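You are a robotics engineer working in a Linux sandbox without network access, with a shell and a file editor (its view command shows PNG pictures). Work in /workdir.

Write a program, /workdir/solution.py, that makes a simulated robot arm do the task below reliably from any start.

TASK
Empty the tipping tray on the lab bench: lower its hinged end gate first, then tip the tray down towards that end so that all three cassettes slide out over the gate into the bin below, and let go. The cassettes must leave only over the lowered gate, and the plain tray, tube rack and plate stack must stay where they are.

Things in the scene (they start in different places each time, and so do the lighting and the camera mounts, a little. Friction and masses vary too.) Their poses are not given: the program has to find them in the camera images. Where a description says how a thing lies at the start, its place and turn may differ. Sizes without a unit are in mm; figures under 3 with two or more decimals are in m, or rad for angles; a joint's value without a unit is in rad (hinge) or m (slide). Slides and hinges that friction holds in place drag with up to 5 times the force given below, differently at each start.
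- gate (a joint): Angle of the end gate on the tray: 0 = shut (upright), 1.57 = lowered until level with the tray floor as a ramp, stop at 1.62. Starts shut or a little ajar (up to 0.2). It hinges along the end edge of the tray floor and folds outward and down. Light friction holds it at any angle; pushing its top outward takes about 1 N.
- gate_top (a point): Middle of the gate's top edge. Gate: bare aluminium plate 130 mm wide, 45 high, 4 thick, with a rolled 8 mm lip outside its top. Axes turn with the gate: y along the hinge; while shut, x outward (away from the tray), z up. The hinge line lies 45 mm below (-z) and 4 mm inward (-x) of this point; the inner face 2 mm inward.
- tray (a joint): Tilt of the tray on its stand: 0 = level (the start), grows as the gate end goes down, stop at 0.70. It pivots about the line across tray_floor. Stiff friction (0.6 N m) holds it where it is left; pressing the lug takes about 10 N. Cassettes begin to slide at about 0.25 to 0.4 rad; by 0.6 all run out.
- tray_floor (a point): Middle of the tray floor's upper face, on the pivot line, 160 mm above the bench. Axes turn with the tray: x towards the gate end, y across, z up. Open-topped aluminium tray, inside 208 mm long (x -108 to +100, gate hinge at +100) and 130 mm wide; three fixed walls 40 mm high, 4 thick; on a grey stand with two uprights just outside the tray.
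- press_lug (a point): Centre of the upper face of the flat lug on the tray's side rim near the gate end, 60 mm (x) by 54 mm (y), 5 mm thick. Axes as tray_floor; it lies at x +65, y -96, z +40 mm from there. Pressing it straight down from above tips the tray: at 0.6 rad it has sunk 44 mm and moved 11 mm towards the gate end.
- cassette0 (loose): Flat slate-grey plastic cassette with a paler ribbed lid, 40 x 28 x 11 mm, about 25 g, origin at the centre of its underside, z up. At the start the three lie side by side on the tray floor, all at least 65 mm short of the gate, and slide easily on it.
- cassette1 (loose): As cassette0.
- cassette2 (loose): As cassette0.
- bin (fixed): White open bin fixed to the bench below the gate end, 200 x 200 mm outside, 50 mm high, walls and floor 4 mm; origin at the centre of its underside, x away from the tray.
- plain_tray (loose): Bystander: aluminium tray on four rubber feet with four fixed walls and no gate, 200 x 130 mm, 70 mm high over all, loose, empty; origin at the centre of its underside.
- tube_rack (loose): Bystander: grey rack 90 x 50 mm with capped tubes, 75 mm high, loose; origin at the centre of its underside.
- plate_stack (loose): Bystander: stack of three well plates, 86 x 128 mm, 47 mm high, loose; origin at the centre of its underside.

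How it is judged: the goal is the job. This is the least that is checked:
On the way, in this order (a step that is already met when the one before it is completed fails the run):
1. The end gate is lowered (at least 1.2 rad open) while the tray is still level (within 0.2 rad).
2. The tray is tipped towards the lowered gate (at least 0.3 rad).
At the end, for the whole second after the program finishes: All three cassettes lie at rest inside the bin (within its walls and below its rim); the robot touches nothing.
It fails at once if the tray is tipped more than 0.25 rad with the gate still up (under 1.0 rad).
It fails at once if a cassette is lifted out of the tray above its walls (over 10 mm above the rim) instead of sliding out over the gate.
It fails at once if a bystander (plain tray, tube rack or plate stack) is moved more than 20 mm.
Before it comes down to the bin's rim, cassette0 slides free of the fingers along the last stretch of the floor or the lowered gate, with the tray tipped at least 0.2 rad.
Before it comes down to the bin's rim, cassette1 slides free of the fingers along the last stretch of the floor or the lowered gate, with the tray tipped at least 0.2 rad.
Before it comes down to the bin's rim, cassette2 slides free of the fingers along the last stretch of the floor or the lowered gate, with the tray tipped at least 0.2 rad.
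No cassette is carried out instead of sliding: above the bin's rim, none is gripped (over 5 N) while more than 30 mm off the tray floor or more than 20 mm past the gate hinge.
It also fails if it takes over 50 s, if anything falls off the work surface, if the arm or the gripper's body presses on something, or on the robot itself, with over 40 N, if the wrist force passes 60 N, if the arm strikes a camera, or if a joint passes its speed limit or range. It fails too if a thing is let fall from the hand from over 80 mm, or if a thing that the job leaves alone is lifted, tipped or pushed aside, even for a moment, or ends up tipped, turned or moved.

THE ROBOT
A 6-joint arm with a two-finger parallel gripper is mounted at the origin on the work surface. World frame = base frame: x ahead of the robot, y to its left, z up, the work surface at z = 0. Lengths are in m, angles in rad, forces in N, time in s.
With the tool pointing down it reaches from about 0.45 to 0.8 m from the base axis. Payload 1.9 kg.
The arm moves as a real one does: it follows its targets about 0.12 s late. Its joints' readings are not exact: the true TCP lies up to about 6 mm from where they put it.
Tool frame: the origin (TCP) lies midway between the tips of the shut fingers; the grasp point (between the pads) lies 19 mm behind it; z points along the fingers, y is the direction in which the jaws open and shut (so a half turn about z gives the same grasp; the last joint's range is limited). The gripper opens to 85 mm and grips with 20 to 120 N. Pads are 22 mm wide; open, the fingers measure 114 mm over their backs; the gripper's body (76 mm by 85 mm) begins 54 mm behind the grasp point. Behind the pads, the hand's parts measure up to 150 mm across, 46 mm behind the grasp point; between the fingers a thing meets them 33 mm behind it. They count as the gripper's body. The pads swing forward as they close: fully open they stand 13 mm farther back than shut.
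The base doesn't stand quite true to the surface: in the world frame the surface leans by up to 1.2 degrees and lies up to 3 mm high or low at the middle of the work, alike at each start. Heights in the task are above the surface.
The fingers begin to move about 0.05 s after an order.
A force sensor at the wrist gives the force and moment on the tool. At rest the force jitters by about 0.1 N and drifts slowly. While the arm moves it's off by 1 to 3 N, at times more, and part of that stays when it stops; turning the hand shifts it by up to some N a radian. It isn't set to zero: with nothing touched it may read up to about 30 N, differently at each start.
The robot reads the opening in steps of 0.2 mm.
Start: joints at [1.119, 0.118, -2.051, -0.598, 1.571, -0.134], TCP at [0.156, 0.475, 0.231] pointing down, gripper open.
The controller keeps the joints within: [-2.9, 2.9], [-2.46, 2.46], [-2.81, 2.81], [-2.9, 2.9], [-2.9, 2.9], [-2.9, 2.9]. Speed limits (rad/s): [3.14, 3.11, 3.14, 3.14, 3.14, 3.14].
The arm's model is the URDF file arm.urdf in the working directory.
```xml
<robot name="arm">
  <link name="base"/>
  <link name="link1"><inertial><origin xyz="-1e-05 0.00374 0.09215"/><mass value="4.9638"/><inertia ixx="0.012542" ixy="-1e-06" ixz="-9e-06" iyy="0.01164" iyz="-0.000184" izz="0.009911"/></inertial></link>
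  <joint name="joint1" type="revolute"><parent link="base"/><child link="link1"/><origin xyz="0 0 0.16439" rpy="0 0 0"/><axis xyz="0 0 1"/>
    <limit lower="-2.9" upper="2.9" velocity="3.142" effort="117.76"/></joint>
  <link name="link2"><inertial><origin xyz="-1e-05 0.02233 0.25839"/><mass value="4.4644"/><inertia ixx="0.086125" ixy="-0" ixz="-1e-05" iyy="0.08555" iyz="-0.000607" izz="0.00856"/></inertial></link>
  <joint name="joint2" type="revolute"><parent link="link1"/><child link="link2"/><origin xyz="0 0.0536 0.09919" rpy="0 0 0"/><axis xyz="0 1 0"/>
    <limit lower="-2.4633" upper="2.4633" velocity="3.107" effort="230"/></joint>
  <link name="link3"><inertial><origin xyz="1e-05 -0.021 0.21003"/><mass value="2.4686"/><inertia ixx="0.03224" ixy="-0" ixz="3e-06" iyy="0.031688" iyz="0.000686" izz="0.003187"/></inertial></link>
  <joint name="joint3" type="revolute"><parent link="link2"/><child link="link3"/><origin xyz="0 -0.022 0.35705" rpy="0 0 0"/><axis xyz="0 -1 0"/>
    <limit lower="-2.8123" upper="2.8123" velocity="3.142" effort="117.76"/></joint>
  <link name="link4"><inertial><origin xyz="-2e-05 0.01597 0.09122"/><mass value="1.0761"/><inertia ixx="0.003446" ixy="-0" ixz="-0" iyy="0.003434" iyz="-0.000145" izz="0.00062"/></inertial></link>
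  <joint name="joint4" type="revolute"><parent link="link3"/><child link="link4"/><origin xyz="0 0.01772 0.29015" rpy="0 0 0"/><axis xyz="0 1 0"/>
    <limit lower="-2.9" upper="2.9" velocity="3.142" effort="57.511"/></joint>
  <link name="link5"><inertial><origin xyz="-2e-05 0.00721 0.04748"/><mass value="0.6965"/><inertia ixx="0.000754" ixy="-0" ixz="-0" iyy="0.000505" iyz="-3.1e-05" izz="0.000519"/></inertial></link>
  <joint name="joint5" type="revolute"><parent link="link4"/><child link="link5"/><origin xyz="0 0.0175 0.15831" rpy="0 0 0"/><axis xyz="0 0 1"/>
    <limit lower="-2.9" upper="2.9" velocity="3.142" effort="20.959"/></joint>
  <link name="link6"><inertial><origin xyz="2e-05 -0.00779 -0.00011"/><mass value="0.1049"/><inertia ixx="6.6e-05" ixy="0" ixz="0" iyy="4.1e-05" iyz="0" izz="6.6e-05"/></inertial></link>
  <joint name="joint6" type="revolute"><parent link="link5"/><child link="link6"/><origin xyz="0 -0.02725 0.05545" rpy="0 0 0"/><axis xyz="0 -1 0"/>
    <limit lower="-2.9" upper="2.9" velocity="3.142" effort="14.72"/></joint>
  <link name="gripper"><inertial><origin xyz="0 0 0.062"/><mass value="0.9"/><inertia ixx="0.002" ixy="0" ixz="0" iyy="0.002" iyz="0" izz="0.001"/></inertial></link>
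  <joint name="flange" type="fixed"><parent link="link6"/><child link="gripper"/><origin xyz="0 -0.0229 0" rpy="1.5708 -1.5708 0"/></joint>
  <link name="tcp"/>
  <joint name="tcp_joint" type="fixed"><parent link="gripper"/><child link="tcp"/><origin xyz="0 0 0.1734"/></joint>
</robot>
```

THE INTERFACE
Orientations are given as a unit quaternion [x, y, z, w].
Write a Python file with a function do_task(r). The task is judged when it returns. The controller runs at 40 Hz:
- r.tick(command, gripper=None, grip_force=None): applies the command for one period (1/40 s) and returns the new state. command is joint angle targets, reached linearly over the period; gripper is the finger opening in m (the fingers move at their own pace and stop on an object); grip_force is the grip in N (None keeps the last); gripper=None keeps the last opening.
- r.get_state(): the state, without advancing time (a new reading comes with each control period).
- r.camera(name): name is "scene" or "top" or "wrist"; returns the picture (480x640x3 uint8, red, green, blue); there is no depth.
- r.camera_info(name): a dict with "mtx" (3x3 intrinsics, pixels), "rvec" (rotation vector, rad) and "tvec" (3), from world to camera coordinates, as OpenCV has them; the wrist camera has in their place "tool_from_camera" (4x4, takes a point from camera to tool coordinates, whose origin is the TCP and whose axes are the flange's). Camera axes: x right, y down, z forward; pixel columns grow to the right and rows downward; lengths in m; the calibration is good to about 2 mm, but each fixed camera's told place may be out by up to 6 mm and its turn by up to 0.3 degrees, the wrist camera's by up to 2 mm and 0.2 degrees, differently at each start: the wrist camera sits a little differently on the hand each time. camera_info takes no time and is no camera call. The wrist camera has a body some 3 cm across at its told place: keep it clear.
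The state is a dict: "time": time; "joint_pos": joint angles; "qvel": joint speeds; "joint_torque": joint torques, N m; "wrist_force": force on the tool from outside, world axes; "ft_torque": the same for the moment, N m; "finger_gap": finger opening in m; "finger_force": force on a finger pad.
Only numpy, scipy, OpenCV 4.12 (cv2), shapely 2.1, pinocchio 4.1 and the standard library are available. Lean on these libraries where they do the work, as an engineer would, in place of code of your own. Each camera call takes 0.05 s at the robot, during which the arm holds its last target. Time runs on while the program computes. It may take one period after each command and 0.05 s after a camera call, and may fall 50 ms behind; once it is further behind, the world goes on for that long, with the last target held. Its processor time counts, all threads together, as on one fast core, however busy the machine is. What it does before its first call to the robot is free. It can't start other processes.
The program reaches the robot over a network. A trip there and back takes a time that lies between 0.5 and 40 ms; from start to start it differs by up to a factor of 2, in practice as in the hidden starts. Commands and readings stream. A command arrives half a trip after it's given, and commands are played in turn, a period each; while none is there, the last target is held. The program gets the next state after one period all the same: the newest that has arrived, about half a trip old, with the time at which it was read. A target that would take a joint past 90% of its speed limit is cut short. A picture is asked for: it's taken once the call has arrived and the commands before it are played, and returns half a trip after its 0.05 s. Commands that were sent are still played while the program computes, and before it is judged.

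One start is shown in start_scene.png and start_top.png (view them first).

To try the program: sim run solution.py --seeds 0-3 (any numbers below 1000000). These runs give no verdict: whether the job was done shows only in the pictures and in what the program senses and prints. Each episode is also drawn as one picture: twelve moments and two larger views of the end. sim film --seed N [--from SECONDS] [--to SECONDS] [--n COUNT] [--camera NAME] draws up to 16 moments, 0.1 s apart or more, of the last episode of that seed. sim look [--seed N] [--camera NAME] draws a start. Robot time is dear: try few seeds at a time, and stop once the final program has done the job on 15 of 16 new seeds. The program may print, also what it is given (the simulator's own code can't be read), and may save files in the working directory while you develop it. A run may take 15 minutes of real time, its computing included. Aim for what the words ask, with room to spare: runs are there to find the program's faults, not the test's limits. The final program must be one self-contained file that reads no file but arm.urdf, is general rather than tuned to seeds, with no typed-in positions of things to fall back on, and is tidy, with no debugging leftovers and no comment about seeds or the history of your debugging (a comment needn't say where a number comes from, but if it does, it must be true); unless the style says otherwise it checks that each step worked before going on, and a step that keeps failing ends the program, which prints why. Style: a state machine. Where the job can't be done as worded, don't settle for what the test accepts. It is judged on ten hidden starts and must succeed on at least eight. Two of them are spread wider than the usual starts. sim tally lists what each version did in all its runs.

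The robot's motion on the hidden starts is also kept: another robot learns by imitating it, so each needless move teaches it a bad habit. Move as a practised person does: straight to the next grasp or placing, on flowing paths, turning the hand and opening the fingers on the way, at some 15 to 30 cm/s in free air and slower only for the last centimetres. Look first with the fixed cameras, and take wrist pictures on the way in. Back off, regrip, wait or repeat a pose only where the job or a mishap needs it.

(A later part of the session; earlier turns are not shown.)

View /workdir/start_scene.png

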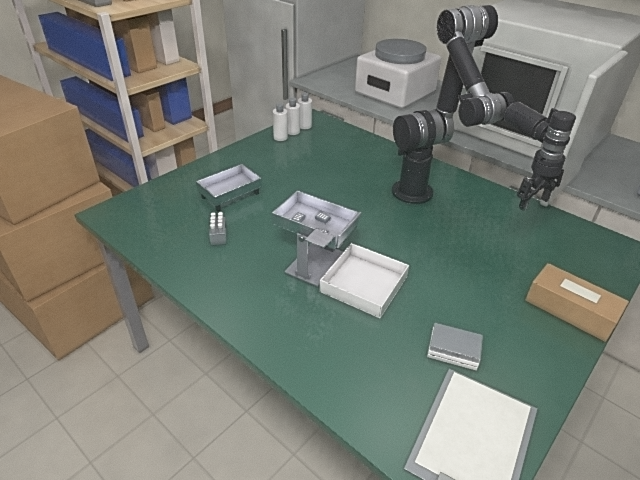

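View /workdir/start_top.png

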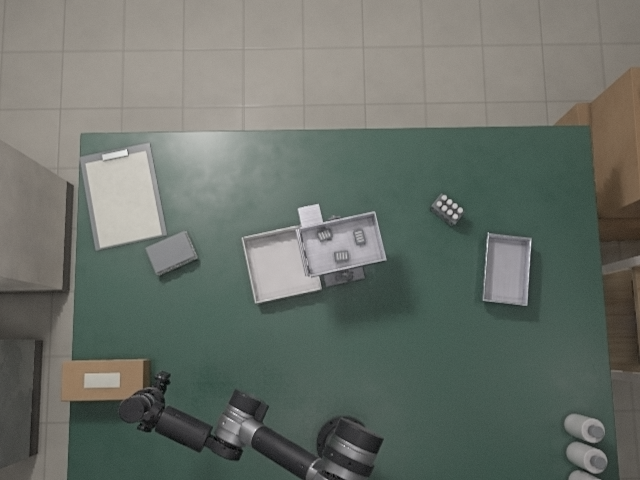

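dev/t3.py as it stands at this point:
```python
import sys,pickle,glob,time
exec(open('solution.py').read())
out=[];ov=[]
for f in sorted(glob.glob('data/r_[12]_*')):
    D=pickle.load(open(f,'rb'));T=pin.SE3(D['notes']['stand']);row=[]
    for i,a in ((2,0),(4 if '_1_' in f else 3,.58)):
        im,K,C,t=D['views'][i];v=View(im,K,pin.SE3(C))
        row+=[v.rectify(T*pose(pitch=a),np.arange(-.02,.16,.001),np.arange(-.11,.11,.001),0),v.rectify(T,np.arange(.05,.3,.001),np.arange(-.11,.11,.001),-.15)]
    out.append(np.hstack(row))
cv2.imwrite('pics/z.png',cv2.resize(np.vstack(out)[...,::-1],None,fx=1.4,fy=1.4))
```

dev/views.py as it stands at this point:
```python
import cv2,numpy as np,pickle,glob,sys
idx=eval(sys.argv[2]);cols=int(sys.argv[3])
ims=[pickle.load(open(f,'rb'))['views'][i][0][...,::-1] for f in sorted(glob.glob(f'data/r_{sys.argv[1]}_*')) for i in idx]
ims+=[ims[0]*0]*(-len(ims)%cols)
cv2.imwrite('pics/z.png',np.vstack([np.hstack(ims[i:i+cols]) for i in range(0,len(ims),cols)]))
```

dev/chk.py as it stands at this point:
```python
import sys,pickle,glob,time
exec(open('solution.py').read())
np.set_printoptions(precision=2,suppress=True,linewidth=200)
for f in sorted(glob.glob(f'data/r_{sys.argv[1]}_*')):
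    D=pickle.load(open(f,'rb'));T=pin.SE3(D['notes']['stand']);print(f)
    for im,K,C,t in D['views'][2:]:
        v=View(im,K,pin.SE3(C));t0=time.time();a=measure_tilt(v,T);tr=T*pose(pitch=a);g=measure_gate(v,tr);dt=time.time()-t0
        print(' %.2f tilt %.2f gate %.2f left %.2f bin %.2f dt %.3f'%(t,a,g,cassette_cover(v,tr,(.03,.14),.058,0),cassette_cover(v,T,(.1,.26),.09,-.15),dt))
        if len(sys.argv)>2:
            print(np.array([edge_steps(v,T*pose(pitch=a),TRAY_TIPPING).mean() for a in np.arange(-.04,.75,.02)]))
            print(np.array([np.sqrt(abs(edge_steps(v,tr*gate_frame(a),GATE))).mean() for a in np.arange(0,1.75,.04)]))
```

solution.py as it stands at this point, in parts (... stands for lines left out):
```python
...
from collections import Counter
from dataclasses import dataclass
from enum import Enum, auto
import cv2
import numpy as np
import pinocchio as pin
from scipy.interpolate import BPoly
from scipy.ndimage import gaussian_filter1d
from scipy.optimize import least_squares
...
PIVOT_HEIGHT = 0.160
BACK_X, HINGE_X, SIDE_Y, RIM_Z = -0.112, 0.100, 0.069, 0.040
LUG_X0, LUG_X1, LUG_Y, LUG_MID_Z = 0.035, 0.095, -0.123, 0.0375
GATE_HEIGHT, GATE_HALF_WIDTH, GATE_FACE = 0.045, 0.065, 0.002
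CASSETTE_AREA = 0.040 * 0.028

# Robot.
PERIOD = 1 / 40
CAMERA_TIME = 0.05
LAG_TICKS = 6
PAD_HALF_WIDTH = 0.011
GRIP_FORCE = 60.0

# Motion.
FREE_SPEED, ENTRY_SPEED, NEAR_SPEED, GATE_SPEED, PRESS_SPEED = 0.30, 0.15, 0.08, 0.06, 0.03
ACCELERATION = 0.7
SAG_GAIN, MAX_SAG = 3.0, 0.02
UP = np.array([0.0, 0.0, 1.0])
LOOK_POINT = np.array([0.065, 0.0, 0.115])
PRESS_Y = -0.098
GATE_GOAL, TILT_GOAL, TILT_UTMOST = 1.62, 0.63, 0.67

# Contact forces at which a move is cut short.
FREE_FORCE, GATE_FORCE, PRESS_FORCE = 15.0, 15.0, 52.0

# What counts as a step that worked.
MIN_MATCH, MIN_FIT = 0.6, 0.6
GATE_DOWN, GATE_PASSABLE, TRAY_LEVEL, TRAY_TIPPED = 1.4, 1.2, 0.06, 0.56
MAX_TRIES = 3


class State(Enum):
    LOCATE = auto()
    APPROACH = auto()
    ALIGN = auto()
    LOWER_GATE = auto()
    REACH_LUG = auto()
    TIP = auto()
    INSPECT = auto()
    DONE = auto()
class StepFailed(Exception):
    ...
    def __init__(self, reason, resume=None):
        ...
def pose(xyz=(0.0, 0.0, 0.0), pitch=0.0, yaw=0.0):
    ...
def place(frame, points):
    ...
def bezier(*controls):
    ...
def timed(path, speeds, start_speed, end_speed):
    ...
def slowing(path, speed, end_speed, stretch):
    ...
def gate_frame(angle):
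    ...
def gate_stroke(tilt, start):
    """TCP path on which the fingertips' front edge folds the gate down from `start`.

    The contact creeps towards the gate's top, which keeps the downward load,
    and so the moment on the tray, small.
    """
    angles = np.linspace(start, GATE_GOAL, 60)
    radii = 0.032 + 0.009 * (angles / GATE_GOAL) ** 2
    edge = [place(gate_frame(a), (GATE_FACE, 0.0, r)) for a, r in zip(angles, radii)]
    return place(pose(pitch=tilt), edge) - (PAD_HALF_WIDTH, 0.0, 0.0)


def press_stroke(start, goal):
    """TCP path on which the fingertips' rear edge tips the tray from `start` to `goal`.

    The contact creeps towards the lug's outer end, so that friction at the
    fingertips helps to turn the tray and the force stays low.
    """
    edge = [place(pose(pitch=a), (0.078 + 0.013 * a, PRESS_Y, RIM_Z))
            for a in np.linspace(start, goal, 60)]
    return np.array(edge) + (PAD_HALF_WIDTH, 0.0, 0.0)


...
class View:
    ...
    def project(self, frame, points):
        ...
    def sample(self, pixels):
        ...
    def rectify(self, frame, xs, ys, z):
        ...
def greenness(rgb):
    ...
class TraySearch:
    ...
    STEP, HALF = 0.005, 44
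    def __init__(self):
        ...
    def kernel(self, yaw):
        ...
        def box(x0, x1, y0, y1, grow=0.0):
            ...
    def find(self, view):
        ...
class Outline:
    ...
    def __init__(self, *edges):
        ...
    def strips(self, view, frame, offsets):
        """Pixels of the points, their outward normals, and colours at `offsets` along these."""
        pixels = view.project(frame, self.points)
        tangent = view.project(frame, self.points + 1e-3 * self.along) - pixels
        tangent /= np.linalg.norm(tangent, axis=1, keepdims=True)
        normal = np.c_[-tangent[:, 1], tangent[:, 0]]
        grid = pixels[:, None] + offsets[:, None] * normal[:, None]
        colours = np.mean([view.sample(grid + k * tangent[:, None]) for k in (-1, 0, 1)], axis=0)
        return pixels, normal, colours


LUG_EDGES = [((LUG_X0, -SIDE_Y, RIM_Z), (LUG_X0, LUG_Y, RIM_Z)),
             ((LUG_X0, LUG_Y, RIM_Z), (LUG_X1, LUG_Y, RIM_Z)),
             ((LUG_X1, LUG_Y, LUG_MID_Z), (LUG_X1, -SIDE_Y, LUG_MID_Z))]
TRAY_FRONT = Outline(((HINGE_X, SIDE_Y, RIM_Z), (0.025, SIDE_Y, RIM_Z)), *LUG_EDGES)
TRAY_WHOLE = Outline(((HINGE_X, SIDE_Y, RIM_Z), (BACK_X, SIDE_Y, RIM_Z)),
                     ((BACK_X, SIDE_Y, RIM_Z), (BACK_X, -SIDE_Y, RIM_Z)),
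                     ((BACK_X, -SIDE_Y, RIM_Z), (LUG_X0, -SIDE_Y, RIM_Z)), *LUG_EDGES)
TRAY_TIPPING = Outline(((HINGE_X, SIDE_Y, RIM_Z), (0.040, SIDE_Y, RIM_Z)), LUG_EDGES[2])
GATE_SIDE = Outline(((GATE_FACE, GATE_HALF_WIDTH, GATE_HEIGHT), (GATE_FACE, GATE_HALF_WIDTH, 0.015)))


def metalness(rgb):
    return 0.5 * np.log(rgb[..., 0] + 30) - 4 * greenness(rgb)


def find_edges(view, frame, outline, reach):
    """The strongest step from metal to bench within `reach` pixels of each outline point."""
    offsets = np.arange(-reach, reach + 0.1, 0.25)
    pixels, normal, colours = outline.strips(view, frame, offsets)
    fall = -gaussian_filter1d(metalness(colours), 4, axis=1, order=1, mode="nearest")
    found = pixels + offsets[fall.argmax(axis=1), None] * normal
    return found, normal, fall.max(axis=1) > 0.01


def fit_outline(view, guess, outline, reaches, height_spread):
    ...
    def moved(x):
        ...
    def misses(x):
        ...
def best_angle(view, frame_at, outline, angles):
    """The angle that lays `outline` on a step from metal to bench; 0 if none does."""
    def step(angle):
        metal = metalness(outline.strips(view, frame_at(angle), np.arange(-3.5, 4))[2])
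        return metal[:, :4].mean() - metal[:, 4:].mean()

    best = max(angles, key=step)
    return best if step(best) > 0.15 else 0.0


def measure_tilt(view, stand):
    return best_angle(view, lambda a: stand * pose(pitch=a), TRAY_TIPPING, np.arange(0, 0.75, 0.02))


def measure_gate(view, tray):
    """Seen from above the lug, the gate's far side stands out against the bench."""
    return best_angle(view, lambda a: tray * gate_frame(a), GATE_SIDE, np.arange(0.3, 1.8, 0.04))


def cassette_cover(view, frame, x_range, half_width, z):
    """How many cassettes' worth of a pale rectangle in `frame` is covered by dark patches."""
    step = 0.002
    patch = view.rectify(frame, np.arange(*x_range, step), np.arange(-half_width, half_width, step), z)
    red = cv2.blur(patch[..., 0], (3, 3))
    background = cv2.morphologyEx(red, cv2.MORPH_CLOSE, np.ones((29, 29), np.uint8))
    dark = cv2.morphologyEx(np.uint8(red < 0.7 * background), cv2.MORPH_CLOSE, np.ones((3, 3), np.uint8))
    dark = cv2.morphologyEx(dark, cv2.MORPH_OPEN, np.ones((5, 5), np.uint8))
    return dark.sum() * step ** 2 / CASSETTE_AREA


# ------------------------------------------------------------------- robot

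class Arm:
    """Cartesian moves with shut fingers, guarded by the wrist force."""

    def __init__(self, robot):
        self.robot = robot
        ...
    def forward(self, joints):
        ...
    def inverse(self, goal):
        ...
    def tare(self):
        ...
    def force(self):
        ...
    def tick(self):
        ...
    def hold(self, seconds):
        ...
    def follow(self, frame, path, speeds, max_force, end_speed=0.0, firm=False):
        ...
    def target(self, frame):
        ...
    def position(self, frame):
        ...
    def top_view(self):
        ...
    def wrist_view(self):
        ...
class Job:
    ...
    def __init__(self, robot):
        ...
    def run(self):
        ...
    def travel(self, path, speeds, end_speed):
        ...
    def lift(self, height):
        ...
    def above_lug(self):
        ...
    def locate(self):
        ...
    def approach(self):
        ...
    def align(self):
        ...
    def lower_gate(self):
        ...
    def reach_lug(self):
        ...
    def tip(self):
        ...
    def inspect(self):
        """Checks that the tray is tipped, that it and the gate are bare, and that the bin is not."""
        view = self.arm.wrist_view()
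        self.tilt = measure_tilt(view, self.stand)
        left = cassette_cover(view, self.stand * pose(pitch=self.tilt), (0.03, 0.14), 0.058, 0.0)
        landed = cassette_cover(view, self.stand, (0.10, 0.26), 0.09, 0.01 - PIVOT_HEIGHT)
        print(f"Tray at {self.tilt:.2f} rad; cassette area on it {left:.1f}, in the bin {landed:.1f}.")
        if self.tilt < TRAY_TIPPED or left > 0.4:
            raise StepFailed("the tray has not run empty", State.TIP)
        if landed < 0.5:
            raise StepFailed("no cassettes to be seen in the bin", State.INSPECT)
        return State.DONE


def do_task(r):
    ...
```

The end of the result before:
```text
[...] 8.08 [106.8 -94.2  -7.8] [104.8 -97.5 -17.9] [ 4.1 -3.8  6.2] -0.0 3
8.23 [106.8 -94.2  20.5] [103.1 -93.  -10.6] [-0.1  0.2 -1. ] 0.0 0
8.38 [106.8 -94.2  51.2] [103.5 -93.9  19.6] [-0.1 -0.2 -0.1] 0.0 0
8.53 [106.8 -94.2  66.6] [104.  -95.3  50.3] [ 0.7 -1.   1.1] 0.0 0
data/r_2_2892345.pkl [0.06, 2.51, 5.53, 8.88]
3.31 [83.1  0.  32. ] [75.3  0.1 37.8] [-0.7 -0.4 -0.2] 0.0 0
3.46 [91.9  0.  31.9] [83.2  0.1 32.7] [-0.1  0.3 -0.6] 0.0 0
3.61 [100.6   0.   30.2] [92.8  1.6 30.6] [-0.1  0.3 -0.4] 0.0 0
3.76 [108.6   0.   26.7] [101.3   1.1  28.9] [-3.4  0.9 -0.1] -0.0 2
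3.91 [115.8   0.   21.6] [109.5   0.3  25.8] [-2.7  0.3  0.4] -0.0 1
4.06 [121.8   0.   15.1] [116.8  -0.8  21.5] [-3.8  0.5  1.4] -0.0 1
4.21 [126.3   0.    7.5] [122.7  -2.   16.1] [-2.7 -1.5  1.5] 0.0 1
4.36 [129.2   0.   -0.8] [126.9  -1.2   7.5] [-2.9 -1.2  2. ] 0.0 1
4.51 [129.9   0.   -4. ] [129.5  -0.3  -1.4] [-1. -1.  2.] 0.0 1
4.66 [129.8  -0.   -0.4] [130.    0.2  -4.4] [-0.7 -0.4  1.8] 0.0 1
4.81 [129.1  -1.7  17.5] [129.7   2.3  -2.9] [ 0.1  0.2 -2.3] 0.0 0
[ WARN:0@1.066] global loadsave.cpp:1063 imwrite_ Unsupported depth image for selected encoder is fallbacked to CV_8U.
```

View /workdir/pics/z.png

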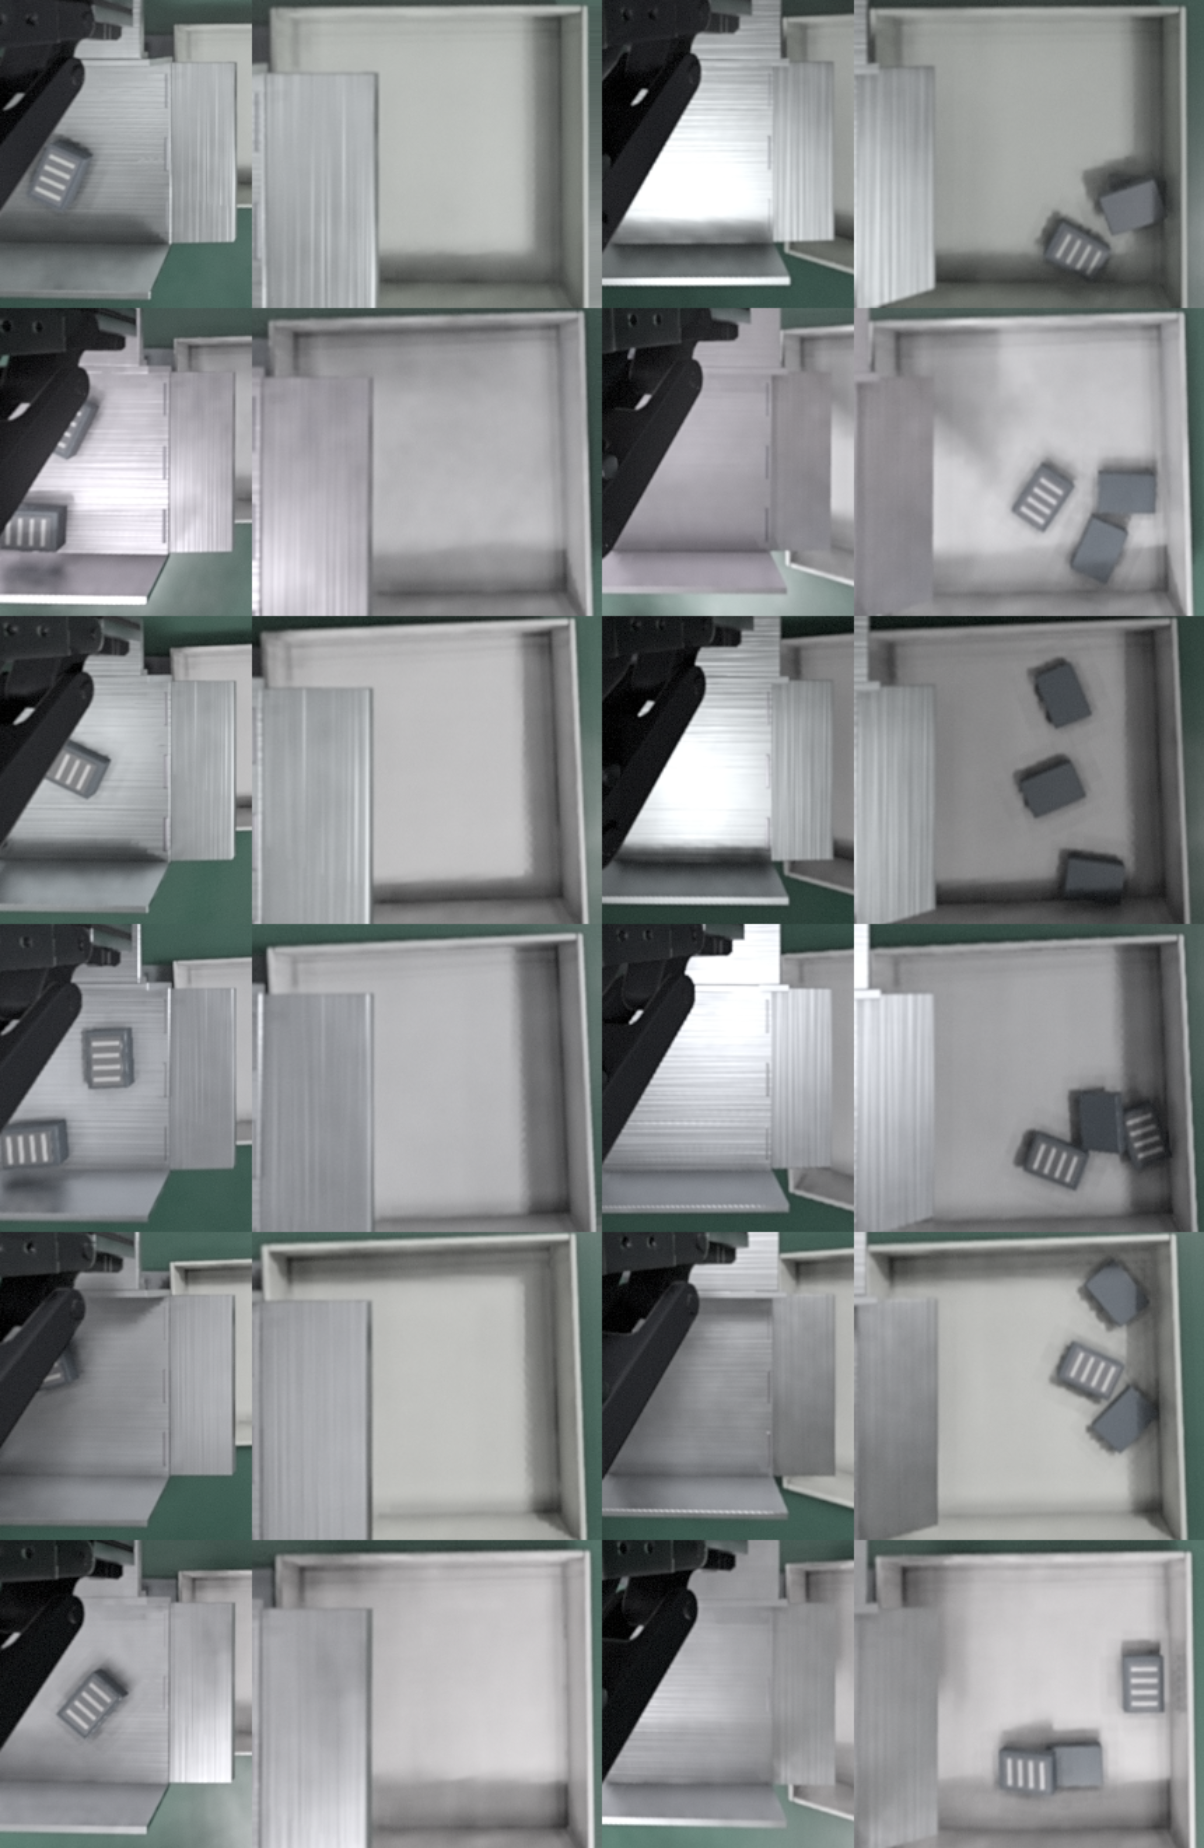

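```bash
cd /workdir; cat > dev/t4.py <<'E'
import sys,pickle,glob,time
exec(open('solution.py').read())
m=pin.buildModelFromUrdf('arm.urdf');da=m.createData()
def fk(q): pin.framesForwardKinematics(m,da,q);return da.oMf[m.getFrameId('tcp')].copy()
out=[]
fs=sorted(glob.glob('data/r_[12]_*'))
for f,i in ((fs[0],3),(fs[0],5),(fs[2],3),(fs[4],3)):
    D=pickle.load(open(f,'rb'));T=pin.SE3(D['notes']['stand'])
    im,K,C,t=D['views'][i];v=View(im,K,pin.SE3(C))
    big=cv2.resize(im,None,fx=3,fy=3,interpolation=cv2.INTER_CUBIC)
    for a,c in((.57,(255,0,0)),(.63,(0,0,255))):
        for P in([[0,.069,.04],[.1,.069,.04],[.1,.065,0],[.1,-.065,0]],[[.1,.065,-.002],[.145,.065,-.002],[.145,-.065,-.002],[.1,-.065,-.002]],[[.095,-.069,.04],[.095,-.123,.04],[.05,-.123,.04]]):
            cv2.polylines(big,[np.int32(v.project(T*pose(pitch=a),P)*3+1.5)],False,c)
    if i==5:
        H=fk(D['log'][-1][1]['joint_pos'])
        cv2.polylines(big,[np.int32(v.project(H,[[.011,-.007,-.037],[.011,-.007,0],[.011,.007,0],[.011,.007,-.037]])*3+1.5)],False,(255,255,0))
    out.append(big[620:1200,200:1300,::-1])
cv2.imwrite('pics/z.png',np.vstack([np.hstack(out[:2]),np.hstack(out[2:])]))
E
python3 dev/t4.py
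```

View /workdir/pics/z.png

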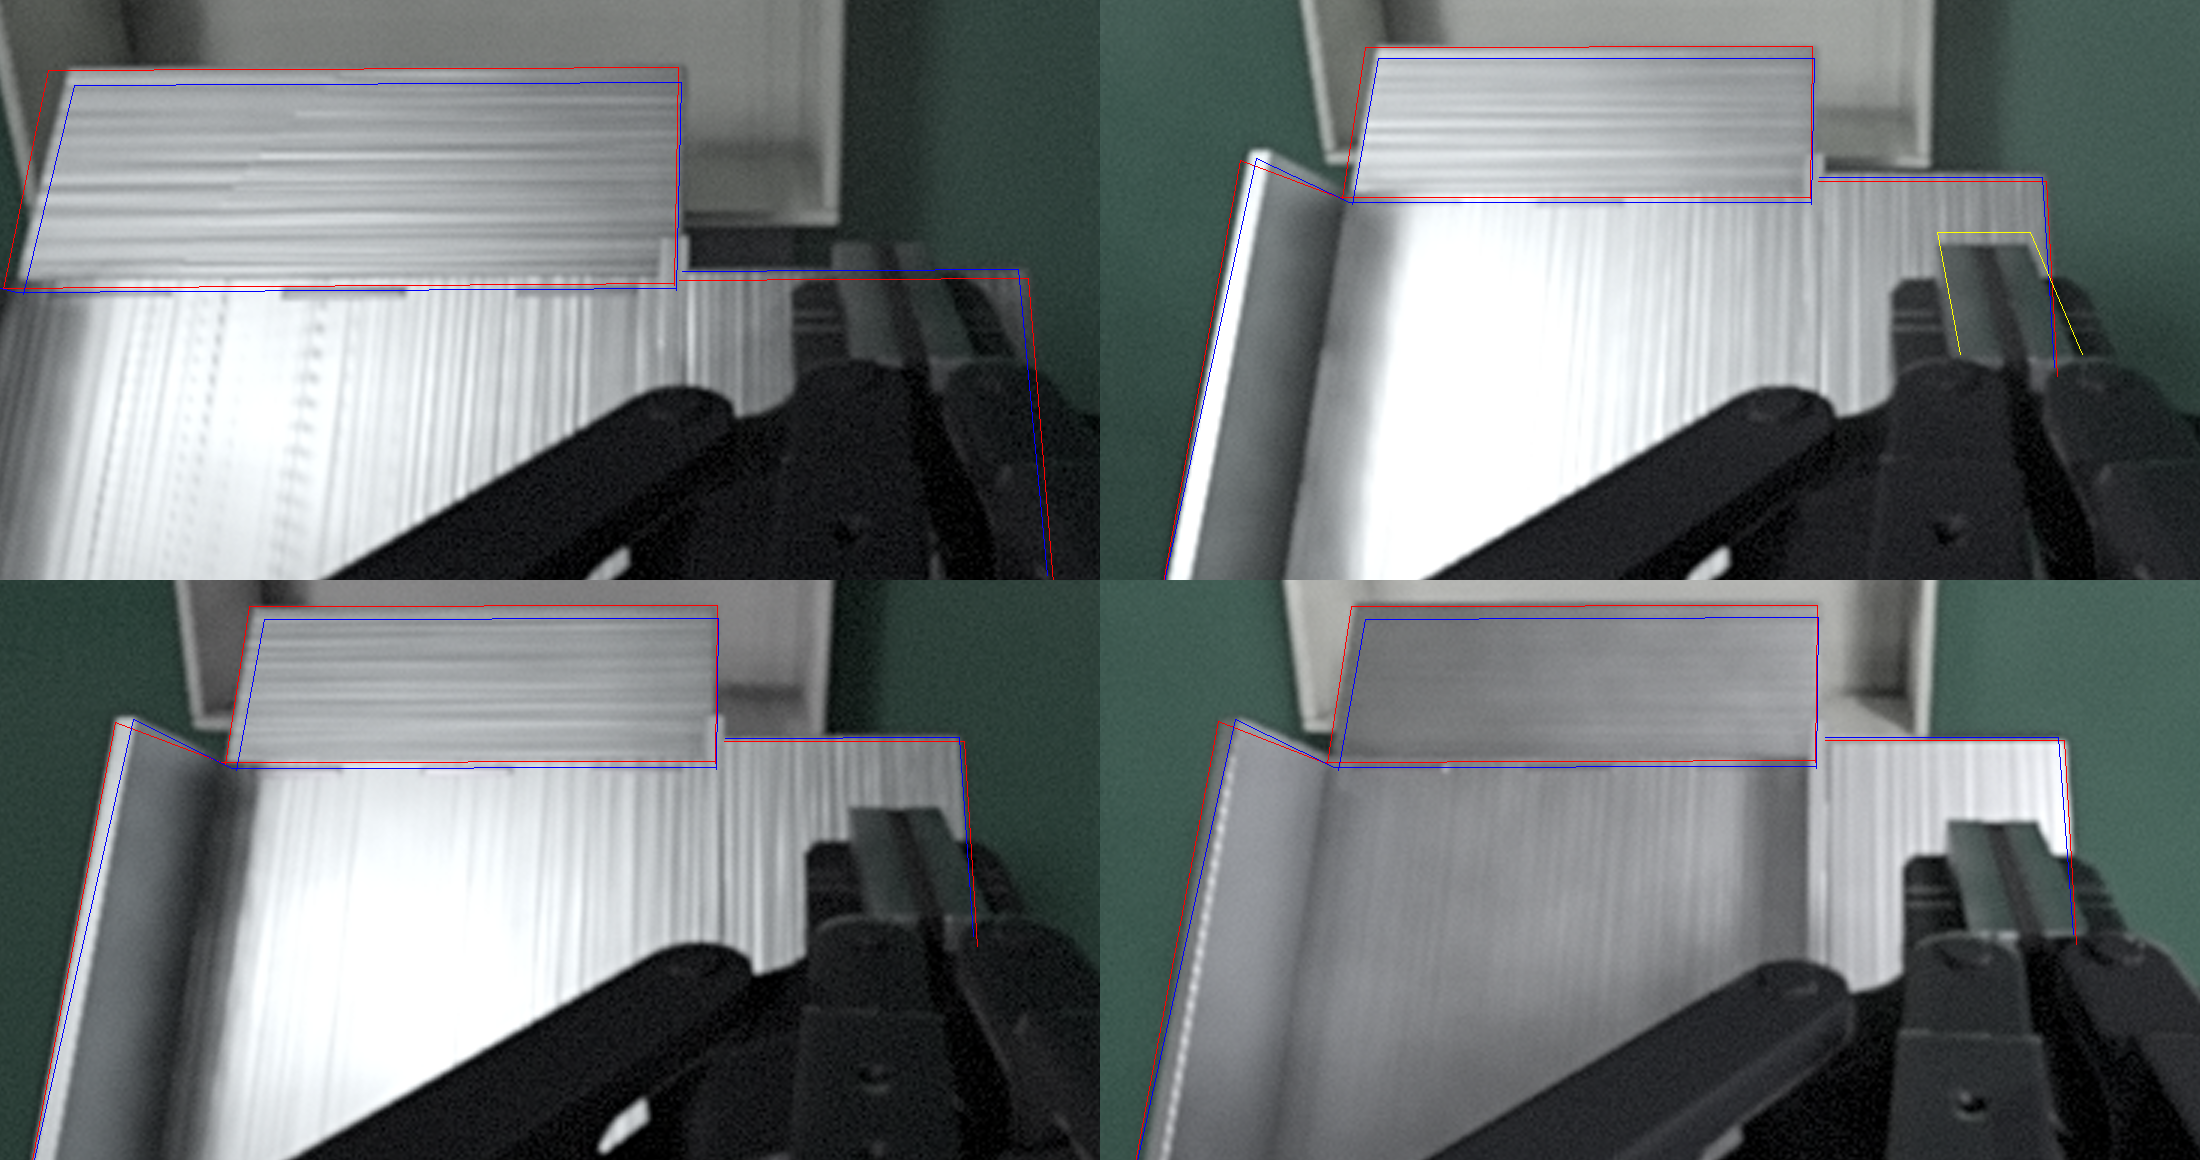

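```bash
cd /workdir; python3 - <<'E'
s=open('solution.py').read()
def rep(a,b,n=1):
    global s
    assert s.count(a)==n,a
    s=s.replace(a,b)
rep("PAD_HALF_WIDTH = 0.011","TIP_HALF_WIDTH = 0.008  # the fingertips bear on less than the pads' full width")
rep("PAD_HALF_WIDTH","TIP_HALF_WIDTH",2)
rep("0.078 + 0.013 * a","0.074 + 0.012 * a")
rep("0.032 + 0.009 *","0.032 + 0.008 *")
rep("1.62, 0.63, 0.67","1.62, 0.65, 0.69")
rep('''def metalness(rgb):
    return 0.5 * np.log(rgb[..., 0] + 30) - 4 * greenness(rgb)
''','''def edge_strength(colours, sigma):
    """Slope from metal to bench along each strip: towards green, and darker or (in glare) lighter."""
    green, light = gaussian_filter1d([greenness(colours), np.log(colours[..., 0] + 30)],
                                     sigma, axis=-1, order=1, mode="nearest")
    return sigma * (4 * green + 0.5 * np.abs(light))
''')
rep('''    fall = -gaussian_filter1d(metalness(colours), 4, axis=1, order=1, mode="nearest")
    found = pixels + offsets[fall.argmax(axis=1), None] * normal
    return found, normal, fall.max(axis=1) > 0.01''','''    strength = edge_strength(colours, 4)
    found = pixels + offsets[strength.argmax(axis=1), None] * normal
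    return found, normal, strength.max(axis=1) > MIN_EDGE''')
rep('''        metal = metalness(outline.strips(view, frame_at(angle), np.arange(-3.5, 4))[2])
        return metal[:, :4].mean() - metal[:, 4:].mean()
''','''        colours = outline.strips(view, frame_at(angle), np.arange(-6.0, 7.0))[2]
        return edge_strength(colours, 2)[:, 6].mean()
''')
rep("step(best) > 0.15","step(best) > MIN_EDGE")
rep("MIN_MATCH, MIN_FIT = 0.6, 0.6","MIN_MATCH, MIN_FIT, MIN_EDGE = 0.5, 0.6, 0.04")
rep("TRAY_TIPPING = Outline(((HINGE_X, SIDE_Y, RIM_Z), (0.040, SIDE_Y, RIM_Z)), LUG_EDGES[2])","TRAY_SIDE = Outline(((HINGE_X, SIDE_Y, RIM_Z), (0.040, SIDE_Y, RIM_Z)))")
rep("TRAY_TIPPING, np.arange(0, 0.75, 0.02)","TRAY_SIDE, np.arange(0, 0.75, 0.01)")
a=s.index('def cassette_cover');b=s.index('# ------------------------------------------------------------------- robot')
s=s[:a]+'''def cassette_cover(view, frame, x_range, half_width, z):
    """How many cassettes' worth of a pale rectangle in `frame` is covered by slate-grey patches."""
    step = 0.002
    xs, ys = np.arange(*x_range, step), np.arange(-half_width, half_width, step)
    patch = np.log(cv2.blur(view.rectify(frame, xs, ys, z), (2, 2)) + 5)
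    red, green, blue = np.moveaxis(patch - np.median(patch, axis=(0, 1)), -1, 0)
    slate = np.uint8((red < -0.15) & (blue - red > 0.06) & (blue > green))
    slate = cv2.morphologyEx(slate, cv2.MORPH_CLOSE, np.ones((5, 5), np.uint8))
    slate = cv2.morphologyEx(slate, cv2.MORPH_OPEN, np.ones((5, 5), np.uint8), borderValue=0)
    return slate.sum() * step ** 2 / CASSETTE_AREA


'''+s[b:]
rep("(0.03, 0.14), 0.058, 0.0)","(0.06, 0.142), 0.056, 0.0)")
rep("(0.10, 0.26), 0.09,","(0.11, 0.275), 0.09,")
open('solution.py','w').write(s)
E
cat > dev/chk.py <<'E'
import sys,pickle,glob,time
exec(open('solution.py').read())
np.set_printoptions(precision=2,suppress=True,linewidth=200)
def prof(v,fa,o,an): 
    p=np.array([edge_strength(o.strips(v,fa(a),np.arange(-6.,7))[2],2)[:,6].mean() for a in an]);k=p.argmax()
    return '%.2f/%.2f'%(p[k],p[abs(an-an[k])>.2].max())
for f in sorted(glob.glob(f'data/r_{sys.argv[1]}_*')):
    D=pickle.load(open(f,'rb'));T=pin.SE3(D['notes']['stand']);V=[View(im,K,pin.SE3(C)) for im,K,C,t in D['views']]
    g,sc=TraySearch().find(V[0]);g,q=fit_outline(V[0],g,TRAY_WHOLE,(6,3),1e-4);T2,q2=fit_outline(V[1],g,TRAY_FRONT,(30,10,4),.01)
    print(f,'match %.2f fit %.2f wfit %.2f'%(sc,q,q2),T2.translation*1e3,(T2.translation-T.translation)*1e3,g.actInv(T2.translation)*1e3,'shutgate',measure_gate(V[1],T2),'pos %.2f'%cassette_cover(V[2],T2,(.0,.1),.056,0))
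    for i,v in enumerate(V[2:4]):
        a=measure_tilt(v,T2);tr=T2*pose(pitch=a);g=measure_gate(v,tr)
        print('    tilt %.2f'%a,prof(v,lambda a:T2*pose(pitch=a),TRAY_SIDE,np.arange(0,.75,.01)),' left %.2f bin %.2f'%(cassette_cover(v,tr,(.06,.142),.056,0),cassette_cover(v,T2,(.11,.275),.09,-.15)),*(('gate %.2f'%g,prof(v,lambda a:tr*gate_frame(a),GATE_SIDE,np.arange(.3,1.8,.04))) if i==0 else ()))
E
python3 dev/chk.py '[12]'
mkdir -p data/tops; for s in $(seq 100 147); do f=$(sim look --seed $s --camera top | awk '{print $2}'); mv $f data/tops/$s.png; done
cat > dev/t5.py <<'E'
import sys,pickle,glob,time
exec(open('solution.py').read())
_,K,C,_=pickle.load(open(sorted(glob.glob('data/r_1_*'))[0],'rb'))['views'][0]
S=TraySearch();out=[]
for f in sorted(glob.glob('data/tops/*')):
    im=cv2.imread(f)[...,::-1].copy();v=View(im,K,pin.SE3(C));g,sc=S.find(v);T,q=fit_outline(v,g,TRAY_WHOLE,(6,3),1e-4)
    print(f[-7:],'%.2f %.2f'%(sc,q),np.round(T.translation[:2],2),round(np.degrees(pin.rpy.matrixToRpy(T.rotation)[2])),end=' | ')
    for p in v.project(T,TRAY_WHOLE.points[::2]): im[int(p[1]+.5),int(p[0]+.5)]=255,0,0
    out.append(im[150:340,190:440,::-1])
cv2.imwrite('pics/z.png',np.vstack([np.hstack(out[i:i+8]) for i in range(0,48,8)]))
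E
python3 dev/t5.py
```

View /workdir/pics/z.png

```text
data/r_1_2648259.pkl match 0.87 fit 0.96 wfit 0.98 [554.83  -8.45 155.32] [-0.05  0.62 -0.02] [-12.98  -0.44  -4.69] shutgate 0.3 pos 1.34
    tilt 0.00 0.25/0.06  left 0.00 bin 0.00 gate 1.62 0.25/0.01
    tilt 0.00 0.03/0.00  left 0.46 bin 1.50
data/r_2_2658558.pkl match 0.84 fit 0.95 wfit 1.00 [496.59  36.5  153.98] [-0.03  0.05  0.03] [ 4.84 -3.47 -6.03] shutgate 0.0 pos 0.00
    tilt 0.00 0.15/0.04  left 0.00 bin 0.00 gate 1.58 0.16/0.01
    tilt 0.61 0.07/0.01  left 0.00 bin 2.07
data/r_2_2748494.pkl match 0.90 fit 0.90 wfit 1.00 [603.34  19.74 154.09] [ 0.    0.03 -0.03] [ 3.28 -2.03 -5.91] shutgate 1.7799999999999994 pos 0.00
    tilt 0.00 0.24/0.06  left 0.00 bin 0.00 gate 1.54 0.29/0.01
    tilt 0.56 0.40/0.01  left 0.00 bin 2.84
data/r_2_2762113.pkl match 0.88 fit 0.91 wfit 1.00 [502.95  51.8  154.69] [ 0.02 -0.04  0.02] [-2.7   7.31 -5.31] shutgate 0.3 pos 1.06
    tilt 0.00 0.20/0.04  left 0.00 bin 0.00 gate 1.54 0.26/0.03
    tilt 0.56 0.33/0.01  left 0.00 bin 1.27
data/r_2_2892345.pkl match 0.84 fit 0.92 wfit 1.00 [547.94  28.54 157.46] [-0.06  0.06  0.03] [ 8.31  1.   -2.54] shutgate 0.0 pos 1.35
    tilt 0.01 0.26/0.05  left 0.00 bin 0.00 gate 1.54 0.29/0.02
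    tilt 0.59 0.26/0.00  left 0.00 bin 2.11
data/r_2_3019978.pkl match 0.85 fit 0.95 wfit 1.00 [503.02 -78.53 155.8 ] [-0.02  0.02 -0.01] [ 6.69 -0.85 -4.2 ] shutgate 0.0 pos 1.12
    tilt 0.02 0.20/0.04  left 0.00 bin 0.00 gate 1.50 0.13/0.01
    tilt 0.58 0.18/0.01  left 0.00 bin 0.99
100.png 0.81 0.98 [0.49 0.13] 74 | 101.png 0.83 0.72 [ 0.56 -0.05] 91 | 102.png 0.87 0.98 [0.53 0.07] 83 | 103.png 0.85 0.79 [ 0.63 -0.03] 102 | 104.png 0.83 0.88 [0.51 0.13] 76 | 105.png 0.80 0.89 [0.49 0.07] 89 | 106.png 0.90 0.94 [ 0.58 -0.03] 89 | 107.png 0.86 0.94 [0.47 0.05] 97 | 108.png 0.83 0.91 [ 0.44 -0.05] 83 | 109.png 0.83 0.92 [0.47 0.08] 82 | 110.png 0.86 0.99 [0.5  0.03] 89 | 111.png 0.75 0.83 [ 0.57 -0.12] 95 | 112.png 0.86 0.92 [0.61 0.01] 72 | 113.png 0.82 0.89 [ 0.46 -0.16] 92 | 114.png 0.86 0.83 [ 0.46 -0.06] 95 | 115.png 0.84 0.82 [ 0.61 -0.07] 102 | 116.png 0.85 0.80 [0.63 0.03] 107 | 117.png 0.86 0.92 [ 0.59 -0.12] 85 | 118.png 0.84 0.92 [0.61 0.03] 81 | 119.png 0.85 0.73 [ 0.59 -0.03] 77 | 120.png 0.85 0.91 [ 0.5  -0.14] 94 | 121.png 0.85 0.96 [0.54 0.05] 93 | 122.png 0.87 0.97 [ 0.51 -0.07] 80 | 123.png 0.81 0.92 [ 0.55 -0.16] 78 | 124.png 0.85 0.96 [ 0.62 -0.06] 98 | 125.png 0.87 0.86 [ 0.5  -0.03] 79 | 126.png 0.84 0.94 [0.58 0.09] 106 | 127.png 0.86 0.95 [0.48 0.05] 103 | 128.png 0.87 0.97 [ 0.49 -0.09] 85 | 129.png 0.87 1.00 [ 0.46 -0.04] 104 | 130.png 0.87 0.94 [ 0.44 -0.09] 84 | 131.png 0.86 0.94 [0.5  0.05] 76 | 132.png 0.87 0.96 [0.55 0.03] 104 | 133.png 0.84 0.85 [ 0.48 -0.07] 92 | 134.png 0.85 0.96 [0.47 0.04] 99 | 135.png 0.87 0.96 [ 0.57 -0.05] 106 | 136.png 0.82 0.76 [0.49 0.01] 85 | 137.png 0.74 0.95 [ 0.52 -0.11] 94 | 138.png 0.85 0.97 [0.52 0.02] 105 | 139.png 0.86 0.91 [ 0.47 -0.05] 72 | 140.png 0.85 0.91 [ 0.56 -0.01] 80 | 141.png 0.84 0.77 [0.56 0.16] 78 | 142.png 0.84 0.87 [ 0.54 -0.14] 106 | 143.png 0.88 0.87 [0.62 0.02] 96 | 144.png 0.77 0.96 [ 0.42 -0.13] 76 | 145.png 0.89 0.98 [ 0.51 -0.13] 80 | 146.png 0.85 0.97 [ 0.51 -0.06] 84 | 147.png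 0.84 0.98 [0.53 0.08] 91 |
```

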